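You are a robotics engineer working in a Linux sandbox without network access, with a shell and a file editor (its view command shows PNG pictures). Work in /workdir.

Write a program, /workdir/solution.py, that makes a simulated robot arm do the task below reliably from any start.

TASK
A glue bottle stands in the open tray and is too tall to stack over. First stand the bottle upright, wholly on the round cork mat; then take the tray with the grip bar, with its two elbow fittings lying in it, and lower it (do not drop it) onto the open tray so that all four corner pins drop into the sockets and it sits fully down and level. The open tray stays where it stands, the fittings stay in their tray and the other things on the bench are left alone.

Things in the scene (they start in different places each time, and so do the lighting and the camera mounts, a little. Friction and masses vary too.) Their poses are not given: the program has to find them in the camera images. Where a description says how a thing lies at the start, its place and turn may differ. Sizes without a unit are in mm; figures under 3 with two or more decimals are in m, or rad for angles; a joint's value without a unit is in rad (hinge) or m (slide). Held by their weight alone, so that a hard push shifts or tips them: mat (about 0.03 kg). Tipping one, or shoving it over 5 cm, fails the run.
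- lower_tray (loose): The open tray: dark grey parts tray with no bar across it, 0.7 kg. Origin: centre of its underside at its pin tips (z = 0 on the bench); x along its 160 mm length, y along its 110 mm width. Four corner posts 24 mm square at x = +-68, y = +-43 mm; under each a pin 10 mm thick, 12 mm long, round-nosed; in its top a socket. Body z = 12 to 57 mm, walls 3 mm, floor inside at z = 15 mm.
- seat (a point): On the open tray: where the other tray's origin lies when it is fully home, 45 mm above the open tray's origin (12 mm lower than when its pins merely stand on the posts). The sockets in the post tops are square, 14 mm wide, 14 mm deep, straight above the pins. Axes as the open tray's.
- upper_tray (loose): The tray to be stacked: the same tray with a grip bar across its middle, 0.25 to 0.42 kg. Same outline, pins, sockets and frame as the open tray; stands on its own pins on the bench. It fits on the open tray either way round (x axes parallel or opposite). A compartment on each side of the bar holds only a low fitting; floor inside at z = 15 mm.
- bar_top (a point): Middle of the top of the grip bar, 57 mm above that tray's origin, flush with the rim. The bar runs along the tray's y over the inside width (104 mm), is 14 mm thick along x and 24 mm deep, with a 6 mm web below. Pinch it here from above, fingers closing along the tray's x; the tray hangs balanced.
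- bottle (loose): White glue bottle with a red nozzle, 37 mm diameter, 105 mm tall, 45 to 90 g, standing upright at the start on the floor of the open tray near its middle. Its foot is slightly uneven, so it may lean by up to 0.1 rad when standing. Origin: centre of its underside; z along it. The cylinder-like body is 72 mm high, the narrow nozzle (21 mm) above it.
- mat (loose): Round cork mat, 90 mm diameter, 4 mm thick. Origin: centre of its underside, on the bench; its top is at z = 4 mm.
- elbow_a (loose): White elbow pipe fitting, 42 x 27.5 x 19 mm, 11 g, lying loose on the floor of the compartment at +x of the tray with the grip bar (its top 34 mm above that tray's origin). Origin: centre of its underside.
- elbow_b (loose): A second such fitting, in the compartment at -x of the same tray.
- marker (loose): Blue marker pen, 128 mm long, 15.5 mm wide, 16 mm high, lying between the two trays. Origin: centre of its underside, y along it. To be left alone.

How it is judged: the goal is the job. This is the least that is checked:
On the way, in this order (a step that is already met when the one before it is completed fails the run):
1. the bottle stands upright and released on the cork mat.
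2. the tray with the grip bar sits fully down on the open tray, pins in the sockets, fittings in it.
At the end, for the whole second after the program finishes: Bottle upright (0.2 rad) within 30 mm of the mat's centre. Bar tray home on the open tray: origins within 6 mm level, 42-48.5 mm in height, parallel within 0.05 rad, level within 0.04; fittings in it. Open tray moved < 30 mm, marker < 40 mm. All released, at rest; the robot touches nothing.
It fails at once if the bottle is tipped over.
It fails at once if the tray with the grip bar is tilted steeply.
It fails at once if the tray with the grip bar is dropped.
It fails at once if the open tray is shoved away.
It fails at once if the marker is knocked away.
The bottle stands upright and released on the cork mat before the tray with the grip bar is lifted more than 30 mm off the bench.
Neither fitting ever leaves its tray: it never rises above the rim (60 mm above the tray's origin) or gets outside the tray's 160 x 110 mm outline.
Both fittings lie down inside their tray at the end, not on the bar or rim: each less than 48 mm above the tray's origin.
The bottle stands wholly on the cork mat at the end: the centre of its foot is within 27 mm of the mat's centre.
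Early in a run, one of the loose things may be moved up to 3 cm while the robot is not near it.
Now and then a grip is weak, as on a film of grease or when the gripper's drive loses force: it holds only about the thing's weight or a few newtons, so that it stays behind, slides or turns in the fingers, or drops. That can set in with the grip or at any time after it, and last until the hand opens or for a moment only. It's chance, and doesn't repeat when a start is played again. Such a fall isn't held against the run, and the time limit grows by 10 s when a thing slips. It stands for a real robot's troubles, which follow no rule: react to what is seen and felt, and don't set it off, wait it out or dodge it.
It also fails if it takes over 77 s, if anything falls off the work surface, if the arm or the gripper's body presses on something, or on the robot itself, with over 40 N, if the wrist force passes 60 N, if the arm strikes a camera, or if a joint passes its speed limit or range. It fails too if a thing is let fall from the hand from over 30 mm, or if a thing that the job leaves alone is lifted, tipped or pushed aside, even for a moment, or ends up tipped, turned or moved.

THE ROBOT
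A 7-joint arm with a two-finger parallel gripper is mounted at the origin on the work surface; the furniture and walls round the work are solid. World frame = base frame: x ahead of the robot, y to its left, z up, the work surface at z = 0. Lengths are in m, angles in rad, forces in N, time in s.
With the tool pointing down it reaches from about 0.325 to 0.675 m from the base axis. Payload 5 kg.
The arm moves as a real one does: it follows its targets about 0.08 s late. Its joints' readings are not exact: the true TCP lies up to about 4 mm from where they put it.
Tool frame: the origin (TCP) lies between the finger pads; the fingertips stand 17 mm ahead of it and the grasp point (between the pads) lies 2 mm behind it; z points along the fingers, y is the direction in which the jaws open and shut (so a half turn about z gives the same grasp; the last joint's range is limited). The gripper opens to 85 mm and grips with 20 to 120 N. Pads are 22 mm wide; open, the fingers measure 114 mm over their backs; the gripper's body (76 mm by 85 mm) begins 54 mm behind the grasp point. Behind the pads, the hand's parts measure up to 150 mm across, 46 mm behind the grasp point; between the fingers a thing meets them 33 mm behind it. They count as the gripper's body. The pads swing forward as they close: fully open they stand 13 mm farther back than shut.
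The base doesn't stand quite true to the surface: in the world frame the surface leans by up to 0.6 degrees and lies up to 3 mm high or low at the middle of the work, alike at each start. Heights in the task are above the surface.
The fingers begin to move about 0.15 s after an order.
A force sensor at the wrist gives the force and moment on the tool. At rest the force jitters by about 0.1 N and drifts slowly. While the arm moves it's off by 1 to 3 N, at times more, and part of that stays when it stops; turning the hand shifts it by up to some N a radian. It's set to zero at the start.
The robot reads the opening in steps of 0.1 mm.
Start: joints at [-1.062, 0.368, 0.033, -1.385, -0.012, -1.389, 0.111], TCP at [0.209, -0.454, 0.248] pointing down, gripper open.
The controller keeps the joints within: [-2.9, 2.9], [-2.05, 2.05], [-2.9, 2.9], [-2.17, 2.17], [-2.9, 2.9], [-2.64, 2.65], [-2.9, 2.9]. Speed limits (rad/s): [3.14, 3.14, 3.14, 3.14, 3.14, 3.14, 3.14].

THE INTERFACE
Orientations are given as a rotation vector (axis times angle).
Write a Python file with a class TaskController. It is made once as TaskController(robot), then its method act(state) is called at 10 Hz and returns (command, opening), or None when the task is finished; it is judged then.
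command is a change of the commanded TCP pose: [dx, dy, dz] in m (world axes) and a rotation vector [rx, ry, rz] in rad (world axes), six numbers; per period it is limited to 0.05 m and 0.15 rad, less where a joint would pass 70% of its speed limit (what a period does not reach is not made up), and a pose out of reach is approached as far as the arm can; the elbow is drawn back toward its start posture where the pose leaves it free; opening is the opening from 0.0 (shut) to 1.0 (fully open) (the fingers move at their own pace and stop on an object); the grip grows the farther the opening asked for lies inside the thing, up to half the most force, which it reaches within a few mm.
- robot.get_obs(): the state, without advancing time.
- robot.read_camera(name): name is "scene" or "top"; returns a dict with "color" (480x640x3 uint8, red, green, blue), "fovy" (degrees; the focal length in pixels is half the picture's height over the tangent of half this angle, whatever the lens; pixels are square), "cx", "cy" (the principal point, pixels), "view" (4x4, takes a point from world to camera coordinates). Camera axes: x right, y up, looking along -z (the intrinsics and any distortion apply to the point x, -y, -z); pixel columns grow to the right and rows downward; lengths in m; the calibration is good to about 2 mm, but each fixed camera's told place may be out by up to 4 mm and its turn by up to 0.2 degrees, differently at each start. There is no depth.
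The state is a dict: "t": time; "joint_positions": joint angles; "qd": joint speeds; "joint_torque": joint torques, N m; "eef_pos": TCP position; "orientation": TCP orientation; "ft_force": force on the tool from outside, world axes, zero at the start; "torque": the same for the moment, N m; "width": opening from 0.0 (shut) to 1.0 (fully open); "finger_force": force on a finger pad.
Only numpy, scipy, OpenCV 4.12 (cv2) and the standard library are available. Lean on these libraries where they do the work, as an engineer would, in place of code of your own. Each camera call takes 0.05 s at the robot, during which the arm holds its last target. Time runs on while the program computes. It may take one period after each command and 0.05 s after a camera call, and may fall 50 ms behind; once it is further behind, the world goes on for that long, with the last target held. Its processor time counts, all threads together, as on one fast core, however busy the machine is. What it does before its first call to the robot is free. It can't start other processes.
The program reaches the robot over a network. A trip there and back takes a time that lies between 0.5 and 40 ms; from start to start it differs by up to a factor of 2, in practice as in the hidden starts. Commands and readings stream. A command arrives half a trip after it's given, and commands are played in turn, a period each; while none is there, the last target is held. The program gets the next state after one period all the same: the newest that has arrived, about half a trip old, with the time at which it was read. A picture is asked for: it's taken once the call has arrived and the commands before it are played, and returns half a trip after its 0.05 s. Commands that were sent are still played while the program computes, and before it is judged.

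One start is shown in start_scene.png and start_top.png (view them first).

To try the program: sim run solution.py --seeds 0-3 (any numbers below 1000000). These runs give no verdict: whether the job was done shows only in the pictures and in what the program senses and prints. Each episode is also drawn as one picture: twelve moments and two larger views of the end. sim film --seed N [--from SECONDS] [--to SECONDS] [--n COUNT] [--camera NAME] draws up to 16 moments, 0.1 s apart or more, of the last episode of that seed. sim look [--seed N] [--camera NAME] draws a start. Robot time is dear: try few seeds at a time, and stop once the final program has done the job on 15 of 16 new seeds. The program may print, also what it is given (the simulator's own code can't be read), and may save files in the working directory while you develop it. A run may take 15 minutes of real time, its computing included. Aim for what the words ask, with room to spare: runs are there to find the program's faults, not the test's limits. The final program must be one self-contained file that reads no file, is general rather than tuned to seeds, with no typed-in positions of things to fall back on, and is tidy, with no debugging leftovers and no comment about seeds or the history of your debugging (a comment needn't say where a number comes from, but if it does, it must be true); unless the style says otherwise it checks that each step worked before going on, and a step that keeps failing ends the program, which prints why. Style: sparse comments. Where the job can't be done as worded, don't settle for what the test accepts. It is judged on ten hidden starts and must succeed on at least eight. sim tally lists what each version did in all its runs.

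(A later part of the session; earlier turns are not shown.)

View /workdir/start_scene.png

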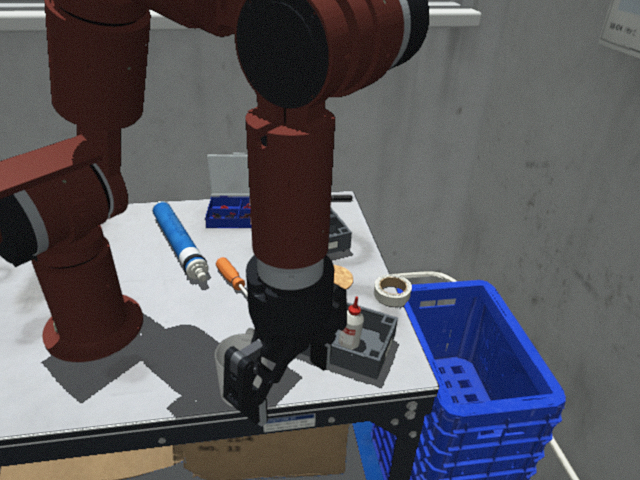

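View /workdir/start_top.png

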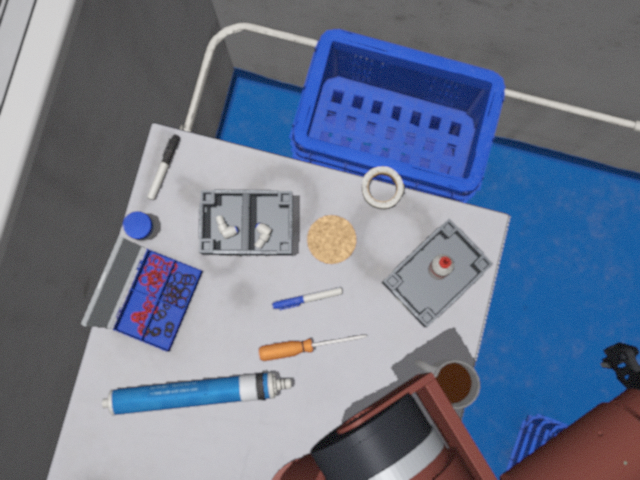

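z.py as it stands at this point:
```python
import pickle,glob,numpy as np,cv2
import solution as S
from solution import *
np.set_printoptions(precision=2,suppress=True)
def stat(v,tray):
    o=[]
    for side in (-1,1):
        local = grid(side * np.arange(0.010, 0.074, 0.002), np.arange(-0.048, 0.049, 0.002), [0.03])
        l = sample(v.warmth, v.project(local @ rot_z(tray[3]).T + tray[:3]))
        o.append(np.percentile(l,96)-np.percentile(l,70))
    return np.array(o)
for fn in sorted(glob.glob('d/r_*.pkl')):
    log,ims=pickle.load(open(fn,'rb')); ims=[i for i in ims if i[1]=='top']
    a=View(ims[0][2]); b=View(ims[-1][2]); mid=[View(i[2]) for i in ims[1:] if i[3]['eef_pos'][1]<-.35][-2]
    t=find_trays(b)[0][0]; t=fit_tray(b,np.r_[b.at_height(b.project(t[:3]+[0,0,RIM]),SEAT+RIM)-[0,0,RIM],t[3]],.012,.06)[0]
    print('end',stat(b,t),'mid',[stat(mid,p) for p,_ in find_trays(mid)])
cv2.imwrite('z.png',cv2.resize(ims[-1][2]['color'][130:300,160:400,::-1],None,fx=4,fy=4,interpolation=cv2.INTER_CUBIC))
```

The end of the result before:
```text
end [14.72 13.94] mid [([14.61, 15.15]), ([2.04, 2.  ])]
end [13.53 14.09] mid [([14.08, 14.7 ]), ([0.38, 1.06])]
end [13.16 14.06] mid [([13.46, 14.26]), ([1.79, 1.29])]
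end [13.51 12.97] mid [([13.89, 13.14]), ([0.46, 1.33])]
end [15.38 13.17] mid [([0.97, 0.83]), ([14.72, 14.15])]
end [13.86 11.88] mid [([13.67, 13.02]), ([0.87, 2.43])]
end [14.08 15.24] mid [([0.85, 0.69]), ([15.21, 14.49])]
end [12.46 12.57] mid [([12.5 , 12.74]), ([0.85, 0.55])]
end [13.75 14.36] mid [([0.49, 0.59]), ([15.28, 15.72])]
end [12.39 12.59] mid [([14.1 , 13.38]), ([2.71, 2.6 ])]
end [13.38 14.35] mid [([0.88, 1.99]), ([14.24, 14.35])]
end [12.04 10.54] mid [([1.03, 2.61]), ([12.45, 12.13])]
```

```bash
cd /workdir; md5sum solution.py; sim run solution.py --seeds 3000-3003; sim run solution.py --seeds 3004-3007
```

```text
12d9405b22a35e4516a9e97be33c4bd3  solution.py
seed 3000: ran (43.15 s, 1.42 s of it while the program computed)
  peaks (forces smoothed over 0.04 s; joint_speed as a share of its limit): {'wrist_N': 24.69, 'joint_speed': 0.58}
  printed:
    Done: the bottle stands on the mat and the tray is home.
seed 3001: ran (43.88 s, 1.53 s of it while the program computed)
  peaks (forces smoothed over 0.04 s; joint_speed as a share of its limit): {'wrist_N': 18.55, 'joint_speed': 0.55}
  printed:
    Done: the bottle stands on the mat and the tray is home.
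seed 3002: ran (46.94 s, 1.69 s of it while the program computed)
  peaks (forces smoothed over 0.04 s; joint_speed as a share of its limit): {'wrist_N': 18.29, 'joint_speed': 0.56}
  printed:
    Done: the bottle stands on the mat and the tray is home.
seed 3003: ran (42.76 s, 1.23 s of it while the program computed)
  peaks (forces smoothed over 0.04 s; joint_speed as a share of its limit): {'wrist_N': 11.9, 'joint_speed': 0.39}
  printed:
    Done: the bottle stands on the mat and the tray is home.
seed 3000 drawn, picture: /workdir/pics/film_30_3000.png
seed 3001 drawn, picture: /workdir/pics/film_30_3001.png
seed 3002 drawn, picture: /workdir/pics/film_30_3002.png
seed 3003 drawn, picture: /workdir/pics/film_30_3003.png
4 run
seed 3004: ran (46.0 s, 1.48 s of it while the program computed)
  peaks (forces smoothed over 0.04 s; joint_speed as a share of its limit): {'wrist_N': 16.25, 'joint_speed': 0.45}
  printed:
    Done: the bottle stands on the mat and the tray is home.
seed 3005: ran (45.51 s, 1.67 s of it while the program computed)
  peaks (forces smoothed over 0.04 s; joint_speed as a share of its limit): {'wrist_N': 32.4, 'joint_speed': 0.34}
  printed:
    Done: the bottle stands on the mat and the tray is home.
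seed 3006: ran (45.33 s, 2.1 s of it while the program computed)
  peaks (forces smoothed over 0.04 s; joint_speed as a share of its limit): {'wrist_N': 34.63, 'joint_speed': 0.24}
  printed:
    Done: the bottle stands on the mat and the tray is home.
seed 3007: ran (44.96 s, 1.62 s of it while the program computed)
  peaks (forces smoothed over 0.04 s; joint_speed as a share of its limit): {'wrist_N': 17.39, 'joint_speed': 0.39}
  printed:
    Done: the bottle stands on the mat and the tray is home.
seed 3004 drawn, picture: /workdir/pics/film_34_3004.png
seed 3005 drawn, picture: /workdir/pics/film_34_3005.png
seed 3006 drawn, picture: /workdir/pics/film_34_3006.png
seed 3007 drawn, picture: /workdir/pics/film_34_3007.png
4 run
```

```bash
cd /workdir; sim run solution.py --seeds 3008-3011; sim run solution.py --seeds 3012-3015
```

```text
seed 3008: ran (42.81 s, 1.17 s of it while the program computed)
  peaks (forces smoothed over 0.04 s; joint_speed as a share of its limit): {'wrist_N': 14.21, 'joint_speed': 0.49}
  printed:
    Done: the bottle stands on the mat and the tray is home.
seed 3009: ran (51.22 s, 1.18 s of it while the program computed)
  peaks (forces smoothed over 0.04 s; joint_speed as a share of its limit): {'wrist_N': 24.69, 'joint_speed': 0.58}
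  printed:
    Done: the bottle stands on the mat and the tray is home.
seed 3010: ran (43.53 s, 1.62 s of it while the program computed)
  peaks (forces smoothed over 0.04 s; joint_speed as a share of its limit): {'wrist_N': 19.81, 'joint_speed': 0.54}
  printed:
    Done: the bottle stands on the mat and the tray is home.
seed 3011: ran (46.63 s, 1.32 s of it while the program computed)
  peaks (forces smoothed over 0.04 s; joint_speed as a share of its limit): {'wrist_N': 18.47, 'joint_speed': 0.34}
  printed:
    Done: the bottle stands on the mat and the tray is home.
seed 3008 drawn, picture: /workdir/pics/film_38_3008.png
seed 3009 drawn, picture: /workdir/pics/film_38_3009.png
seed 3010 drawn, picture: /workdir/pics/film_38_3010.png
seed 3011 drawn, picture: /workdir/pics/film_38_3011.png
4 run
seed 3012: ran (41.9 s, 0.97 s of it while the program computed)
  peaks (forces smoothed over 0.04 s; joint_speed as a share of its limit): {'wrist_N': 24.7, 'joint_speed': 0.57}
  printed:
    Done: the bottle stands on the mat and the tray is home.
seed 3013: ran (45.42 s, 1.38 s of it while the program computed)
  peaks (forces smoothed over 0.04 s; joint_speed as a share of its limit): {'wrist_N': 26.36, 'joint_speed': 0.57}
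  printed:
    Done: the bottle stands on the mat and the tray is home.
seed 3014: ran (42.23 s, 1.09 s of it while the program computed)
  peaks (forces smoothed over 0.04 s; joint_speed as a share of its limit): {'wrist_N': 21.25, 'joint_speed': 0.49}
  printed:
    Done: the bottle stands on the mat and the tray is home.
seed 3015: ran (42.03 s, 0.99 s of it while the program computed)
  peaks (forces smoothed over 0.04 s; joint_speed as a share of its limit): {'wrist_N': 18.84, 'joint_speed': 0.66}
  printed:
    Done: the bottle stands on the mat and the tray is home.
seed 3012 drawn, picture: /workdir/pics/film_42_3012.png
seed 3013 drawn, picture: /workdir/pics/film_42_3013.png
seed 3014 drawn, picture: /workdir/pics/film_42_3014.png
seed 3015 drawn, picture: /workdir/pics/film_42_3015.png
4 run
```

```bash
cd /workdir; cat > z.py <<'E'
import cv2,glob,numpy as np
T=[];C=[]
for s in range(3000,3016):
    im=cv2.imread(glob.glob('pics/film_*_%d.png'%s)[0])
    a=cv2.resize(im[765:1075,70:490],None,fx=1.15,fy=1.15,interpolation=cv2.INTER_CUBIC); cv2.putText(a,str(s),(5,20),0,.7,(0,255,255),2); T.append(a)
    b=cv2.resize(im[450+70:450+185,670:820],None,fx=3.2,fy=3.2,interpolation=cv2.INTER_CUBIC); b=(255*(b/255)**.7).astype(np.uint8); cv2.putText(b,str(s),(5,20),0,.7,(0,255,255),2); C.append(b)
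for n,L in (('z.png',T),('z2.png',C)): cv2.imwrite(n,np.vstack([np.hstack(L[i:i+4]) for i in range(0,16,4)]))
E
python3 z.py; sim film --seed 3009 --from 30 --to 47 --n 16; sim tally
```

View /workdir/z.png

View /workdir/z2.png

```text
picture: /workdir/pics/part_3_3009.png
version 1, probe.py: 4 runs, on seeds 0-1,2005-2006; peak wrist force 0 N, highest fall 0 mm, largest shift of a thing to be left alone 0 mm
version 2, dev1.py: 1 runs, on seeds 0; peak wrist force 28 N, highest fall 1 mm, largest shift of a thing to be left alone 0 mm
version 3, dev.py: 3 runs, on seeds 1-3; peak wrist force 30 N, highest fall 1 mm, largest shift of a thing to be left alone 3 mm
version 4, dev.py: 4 runs, on seeds 100,106,111,117; peak wrist force 30 N, highest fall 1 mm, largest shift of a thing to be left alone 0 mm
version 5, devA.py: 1 runs, on seeds 101; peak wrist force 18 N, highest fall 1 mm, largest shift of a thing to be left alone 0 mm
version 6, devB.py: 1 runs, on seeds 102; peak wrist force 15 N, highest fall 0 mm, largest shift of a thing to be left alone 0 mm
version 7, devC.py: 1 runs, on seeds 109; peak wrist force 16 N, highest fall 3 mm, largest shift of a thing to be left alone 4 mm
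version 8, devB.py: 1 runs, on seeds 102; peak wrist force 24 N, highest fall 0 mm, largest shift of a thing to be left alone 0 mm
version 9, solution.py: 8 runs, on seeds 2000-2007; peak wrist force 34 N, highest fall 1 mm, largest shift of a thing to be left alone 0 mm
version 10, dev.py: 2 runs, on seeds 2005-2006; peak wrist force 34 N, highest fall 1 mm, largest shift of a thing to be left alone 0 mm
version 11, solution.py as it stands: 16 runs, on seeds 3000-3015; peak wrist force 35 N, highest fall 1 mm, largest shift of a thing to be left alone 0 mm
```

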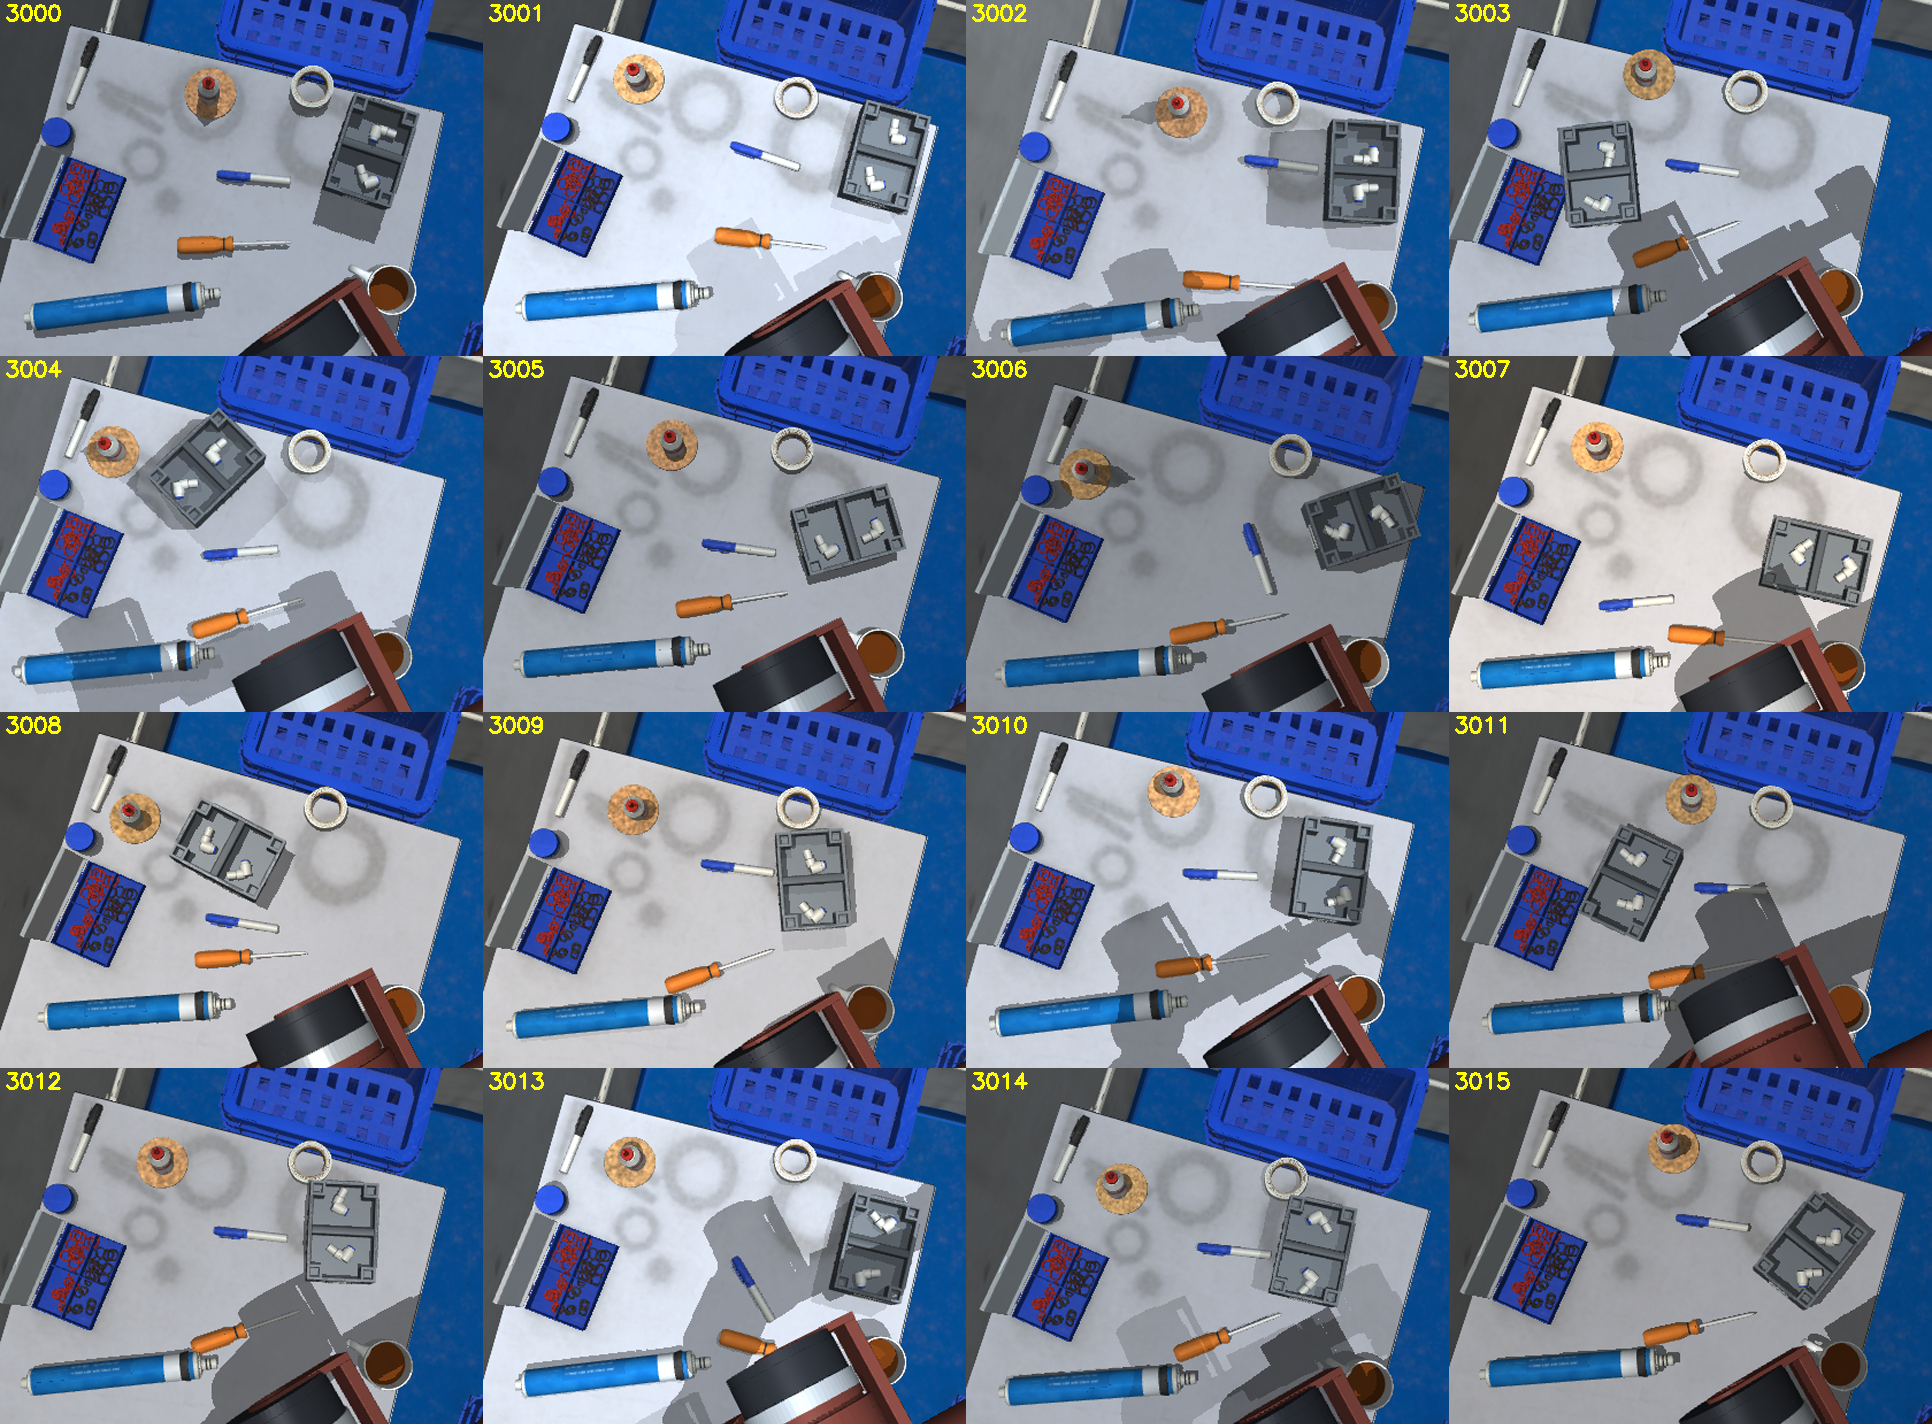

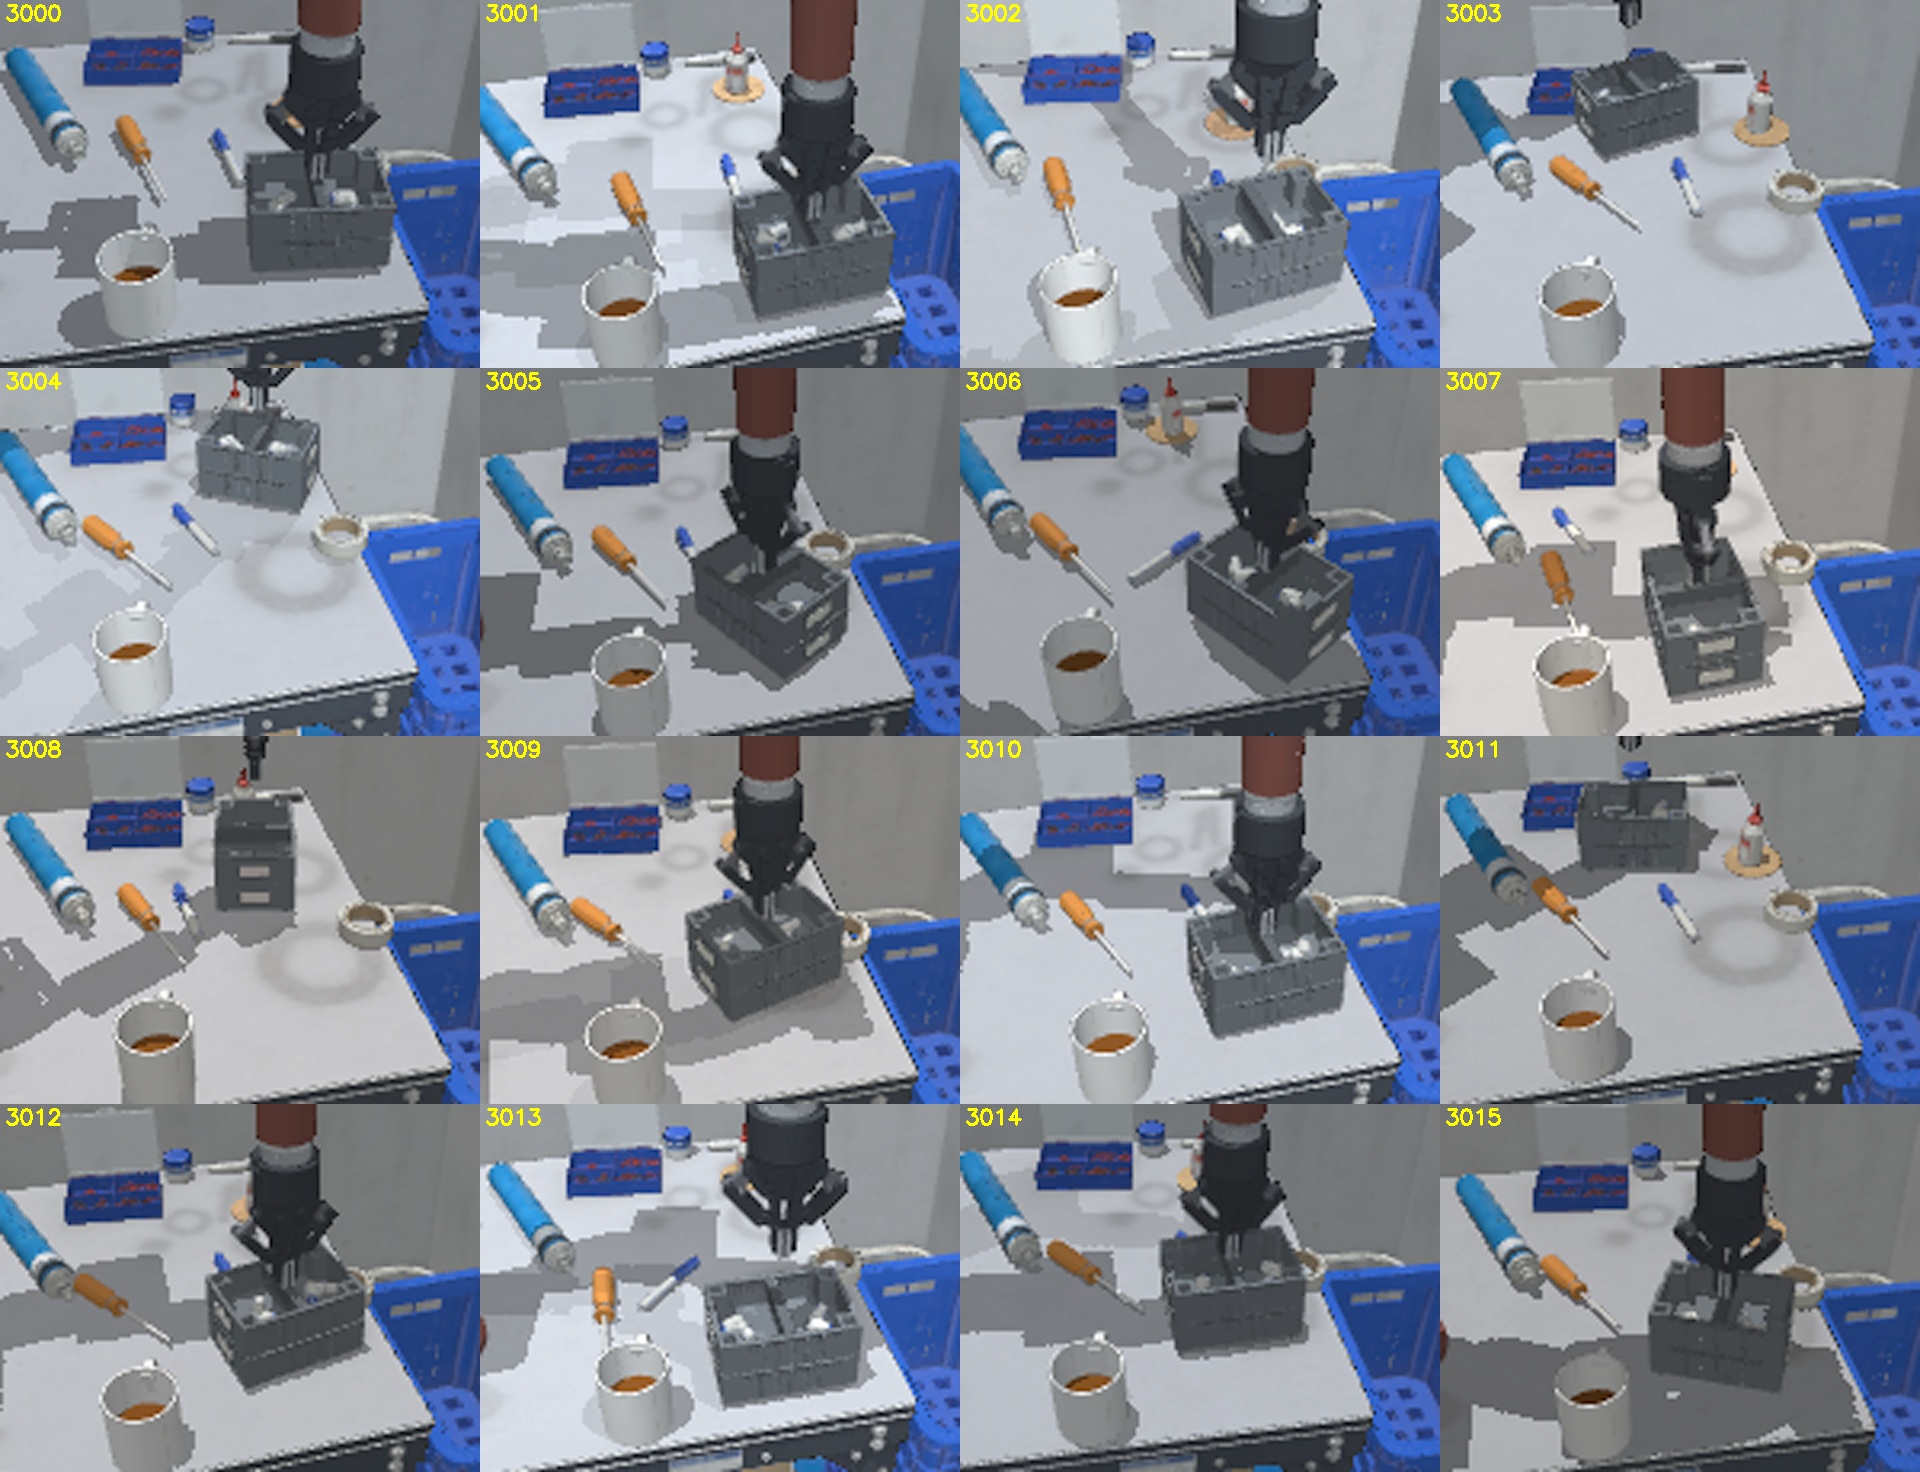

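View /workdir/pics/part_3_3009.png

```bash
cd /workdir; rm -rf d L __pycache__ dev*.py dev1.txt inj.txt wrap.txt probe.py vis.py z.py z.png z2.png ed.py held.py mont.py ph.py pl.py st.py vt.py; md5sum solution.py; grep -n '#' solution.py; grep -n -i 'open(\|pickle\|seed' solution.py; wc -l solution.py; ls
```

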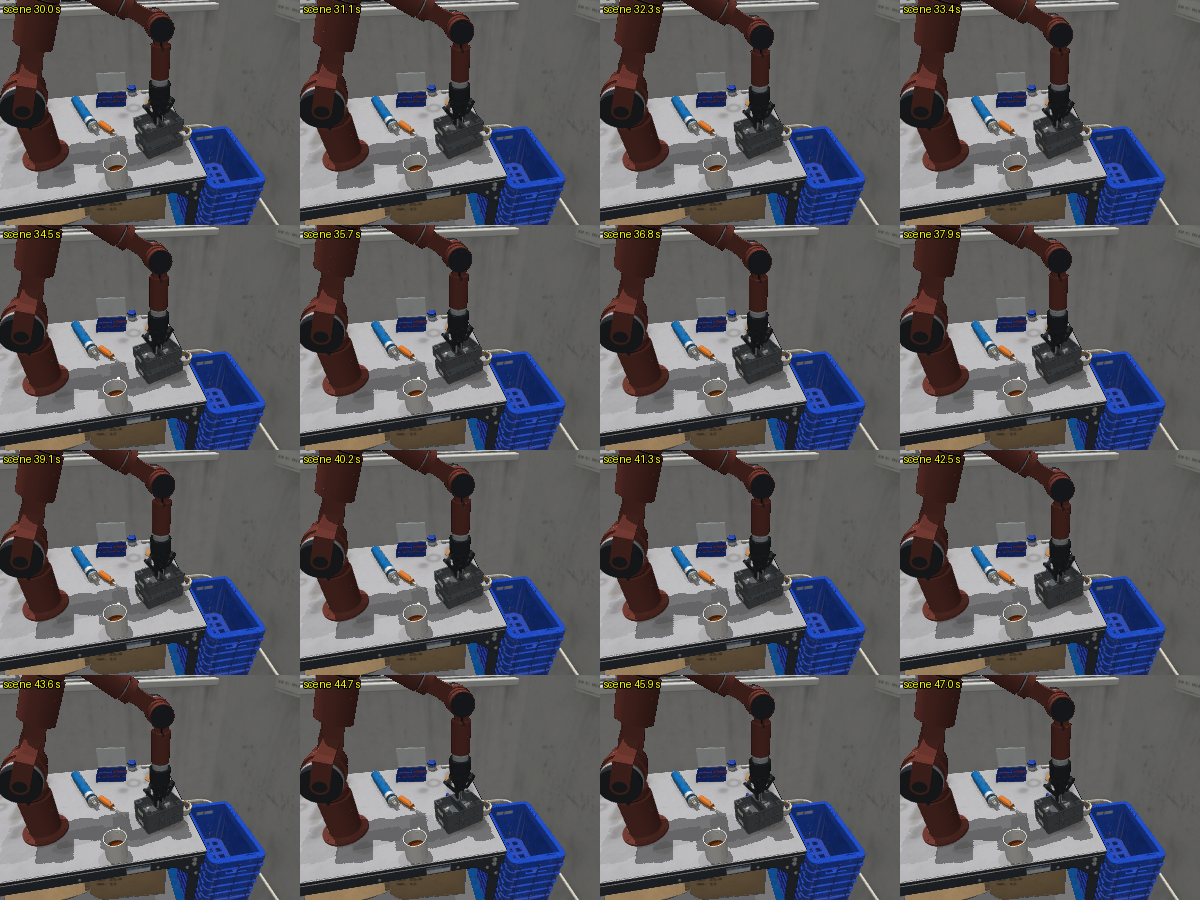

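```text
12d9405b22a35e4516a9e97be33c4bd3  solution.py
173:    # Surfaces facing up are brighter than walls; against the bench either side may be.
211:        # The outline filter may have caught the tray's shadow, hence the wide search.
251:        # Glare pales the cap, so the threshold follows the patch's own peak.
275:    # Weighting the rim lets a visible arc fix the centre.
321:    # Sensing
415:    # Motion
513:    # The bottle
545:            # Held by its neck, the bottle hangs lower.
588:    # The trays
621:        # After a failed attempt the tray may be resting on something.
722:        # Pins that cannot move sideways are in already: the tray has slid down in the fingers.
726 solution.py
pics
solution.py
start_scene.png
start_top.png
```

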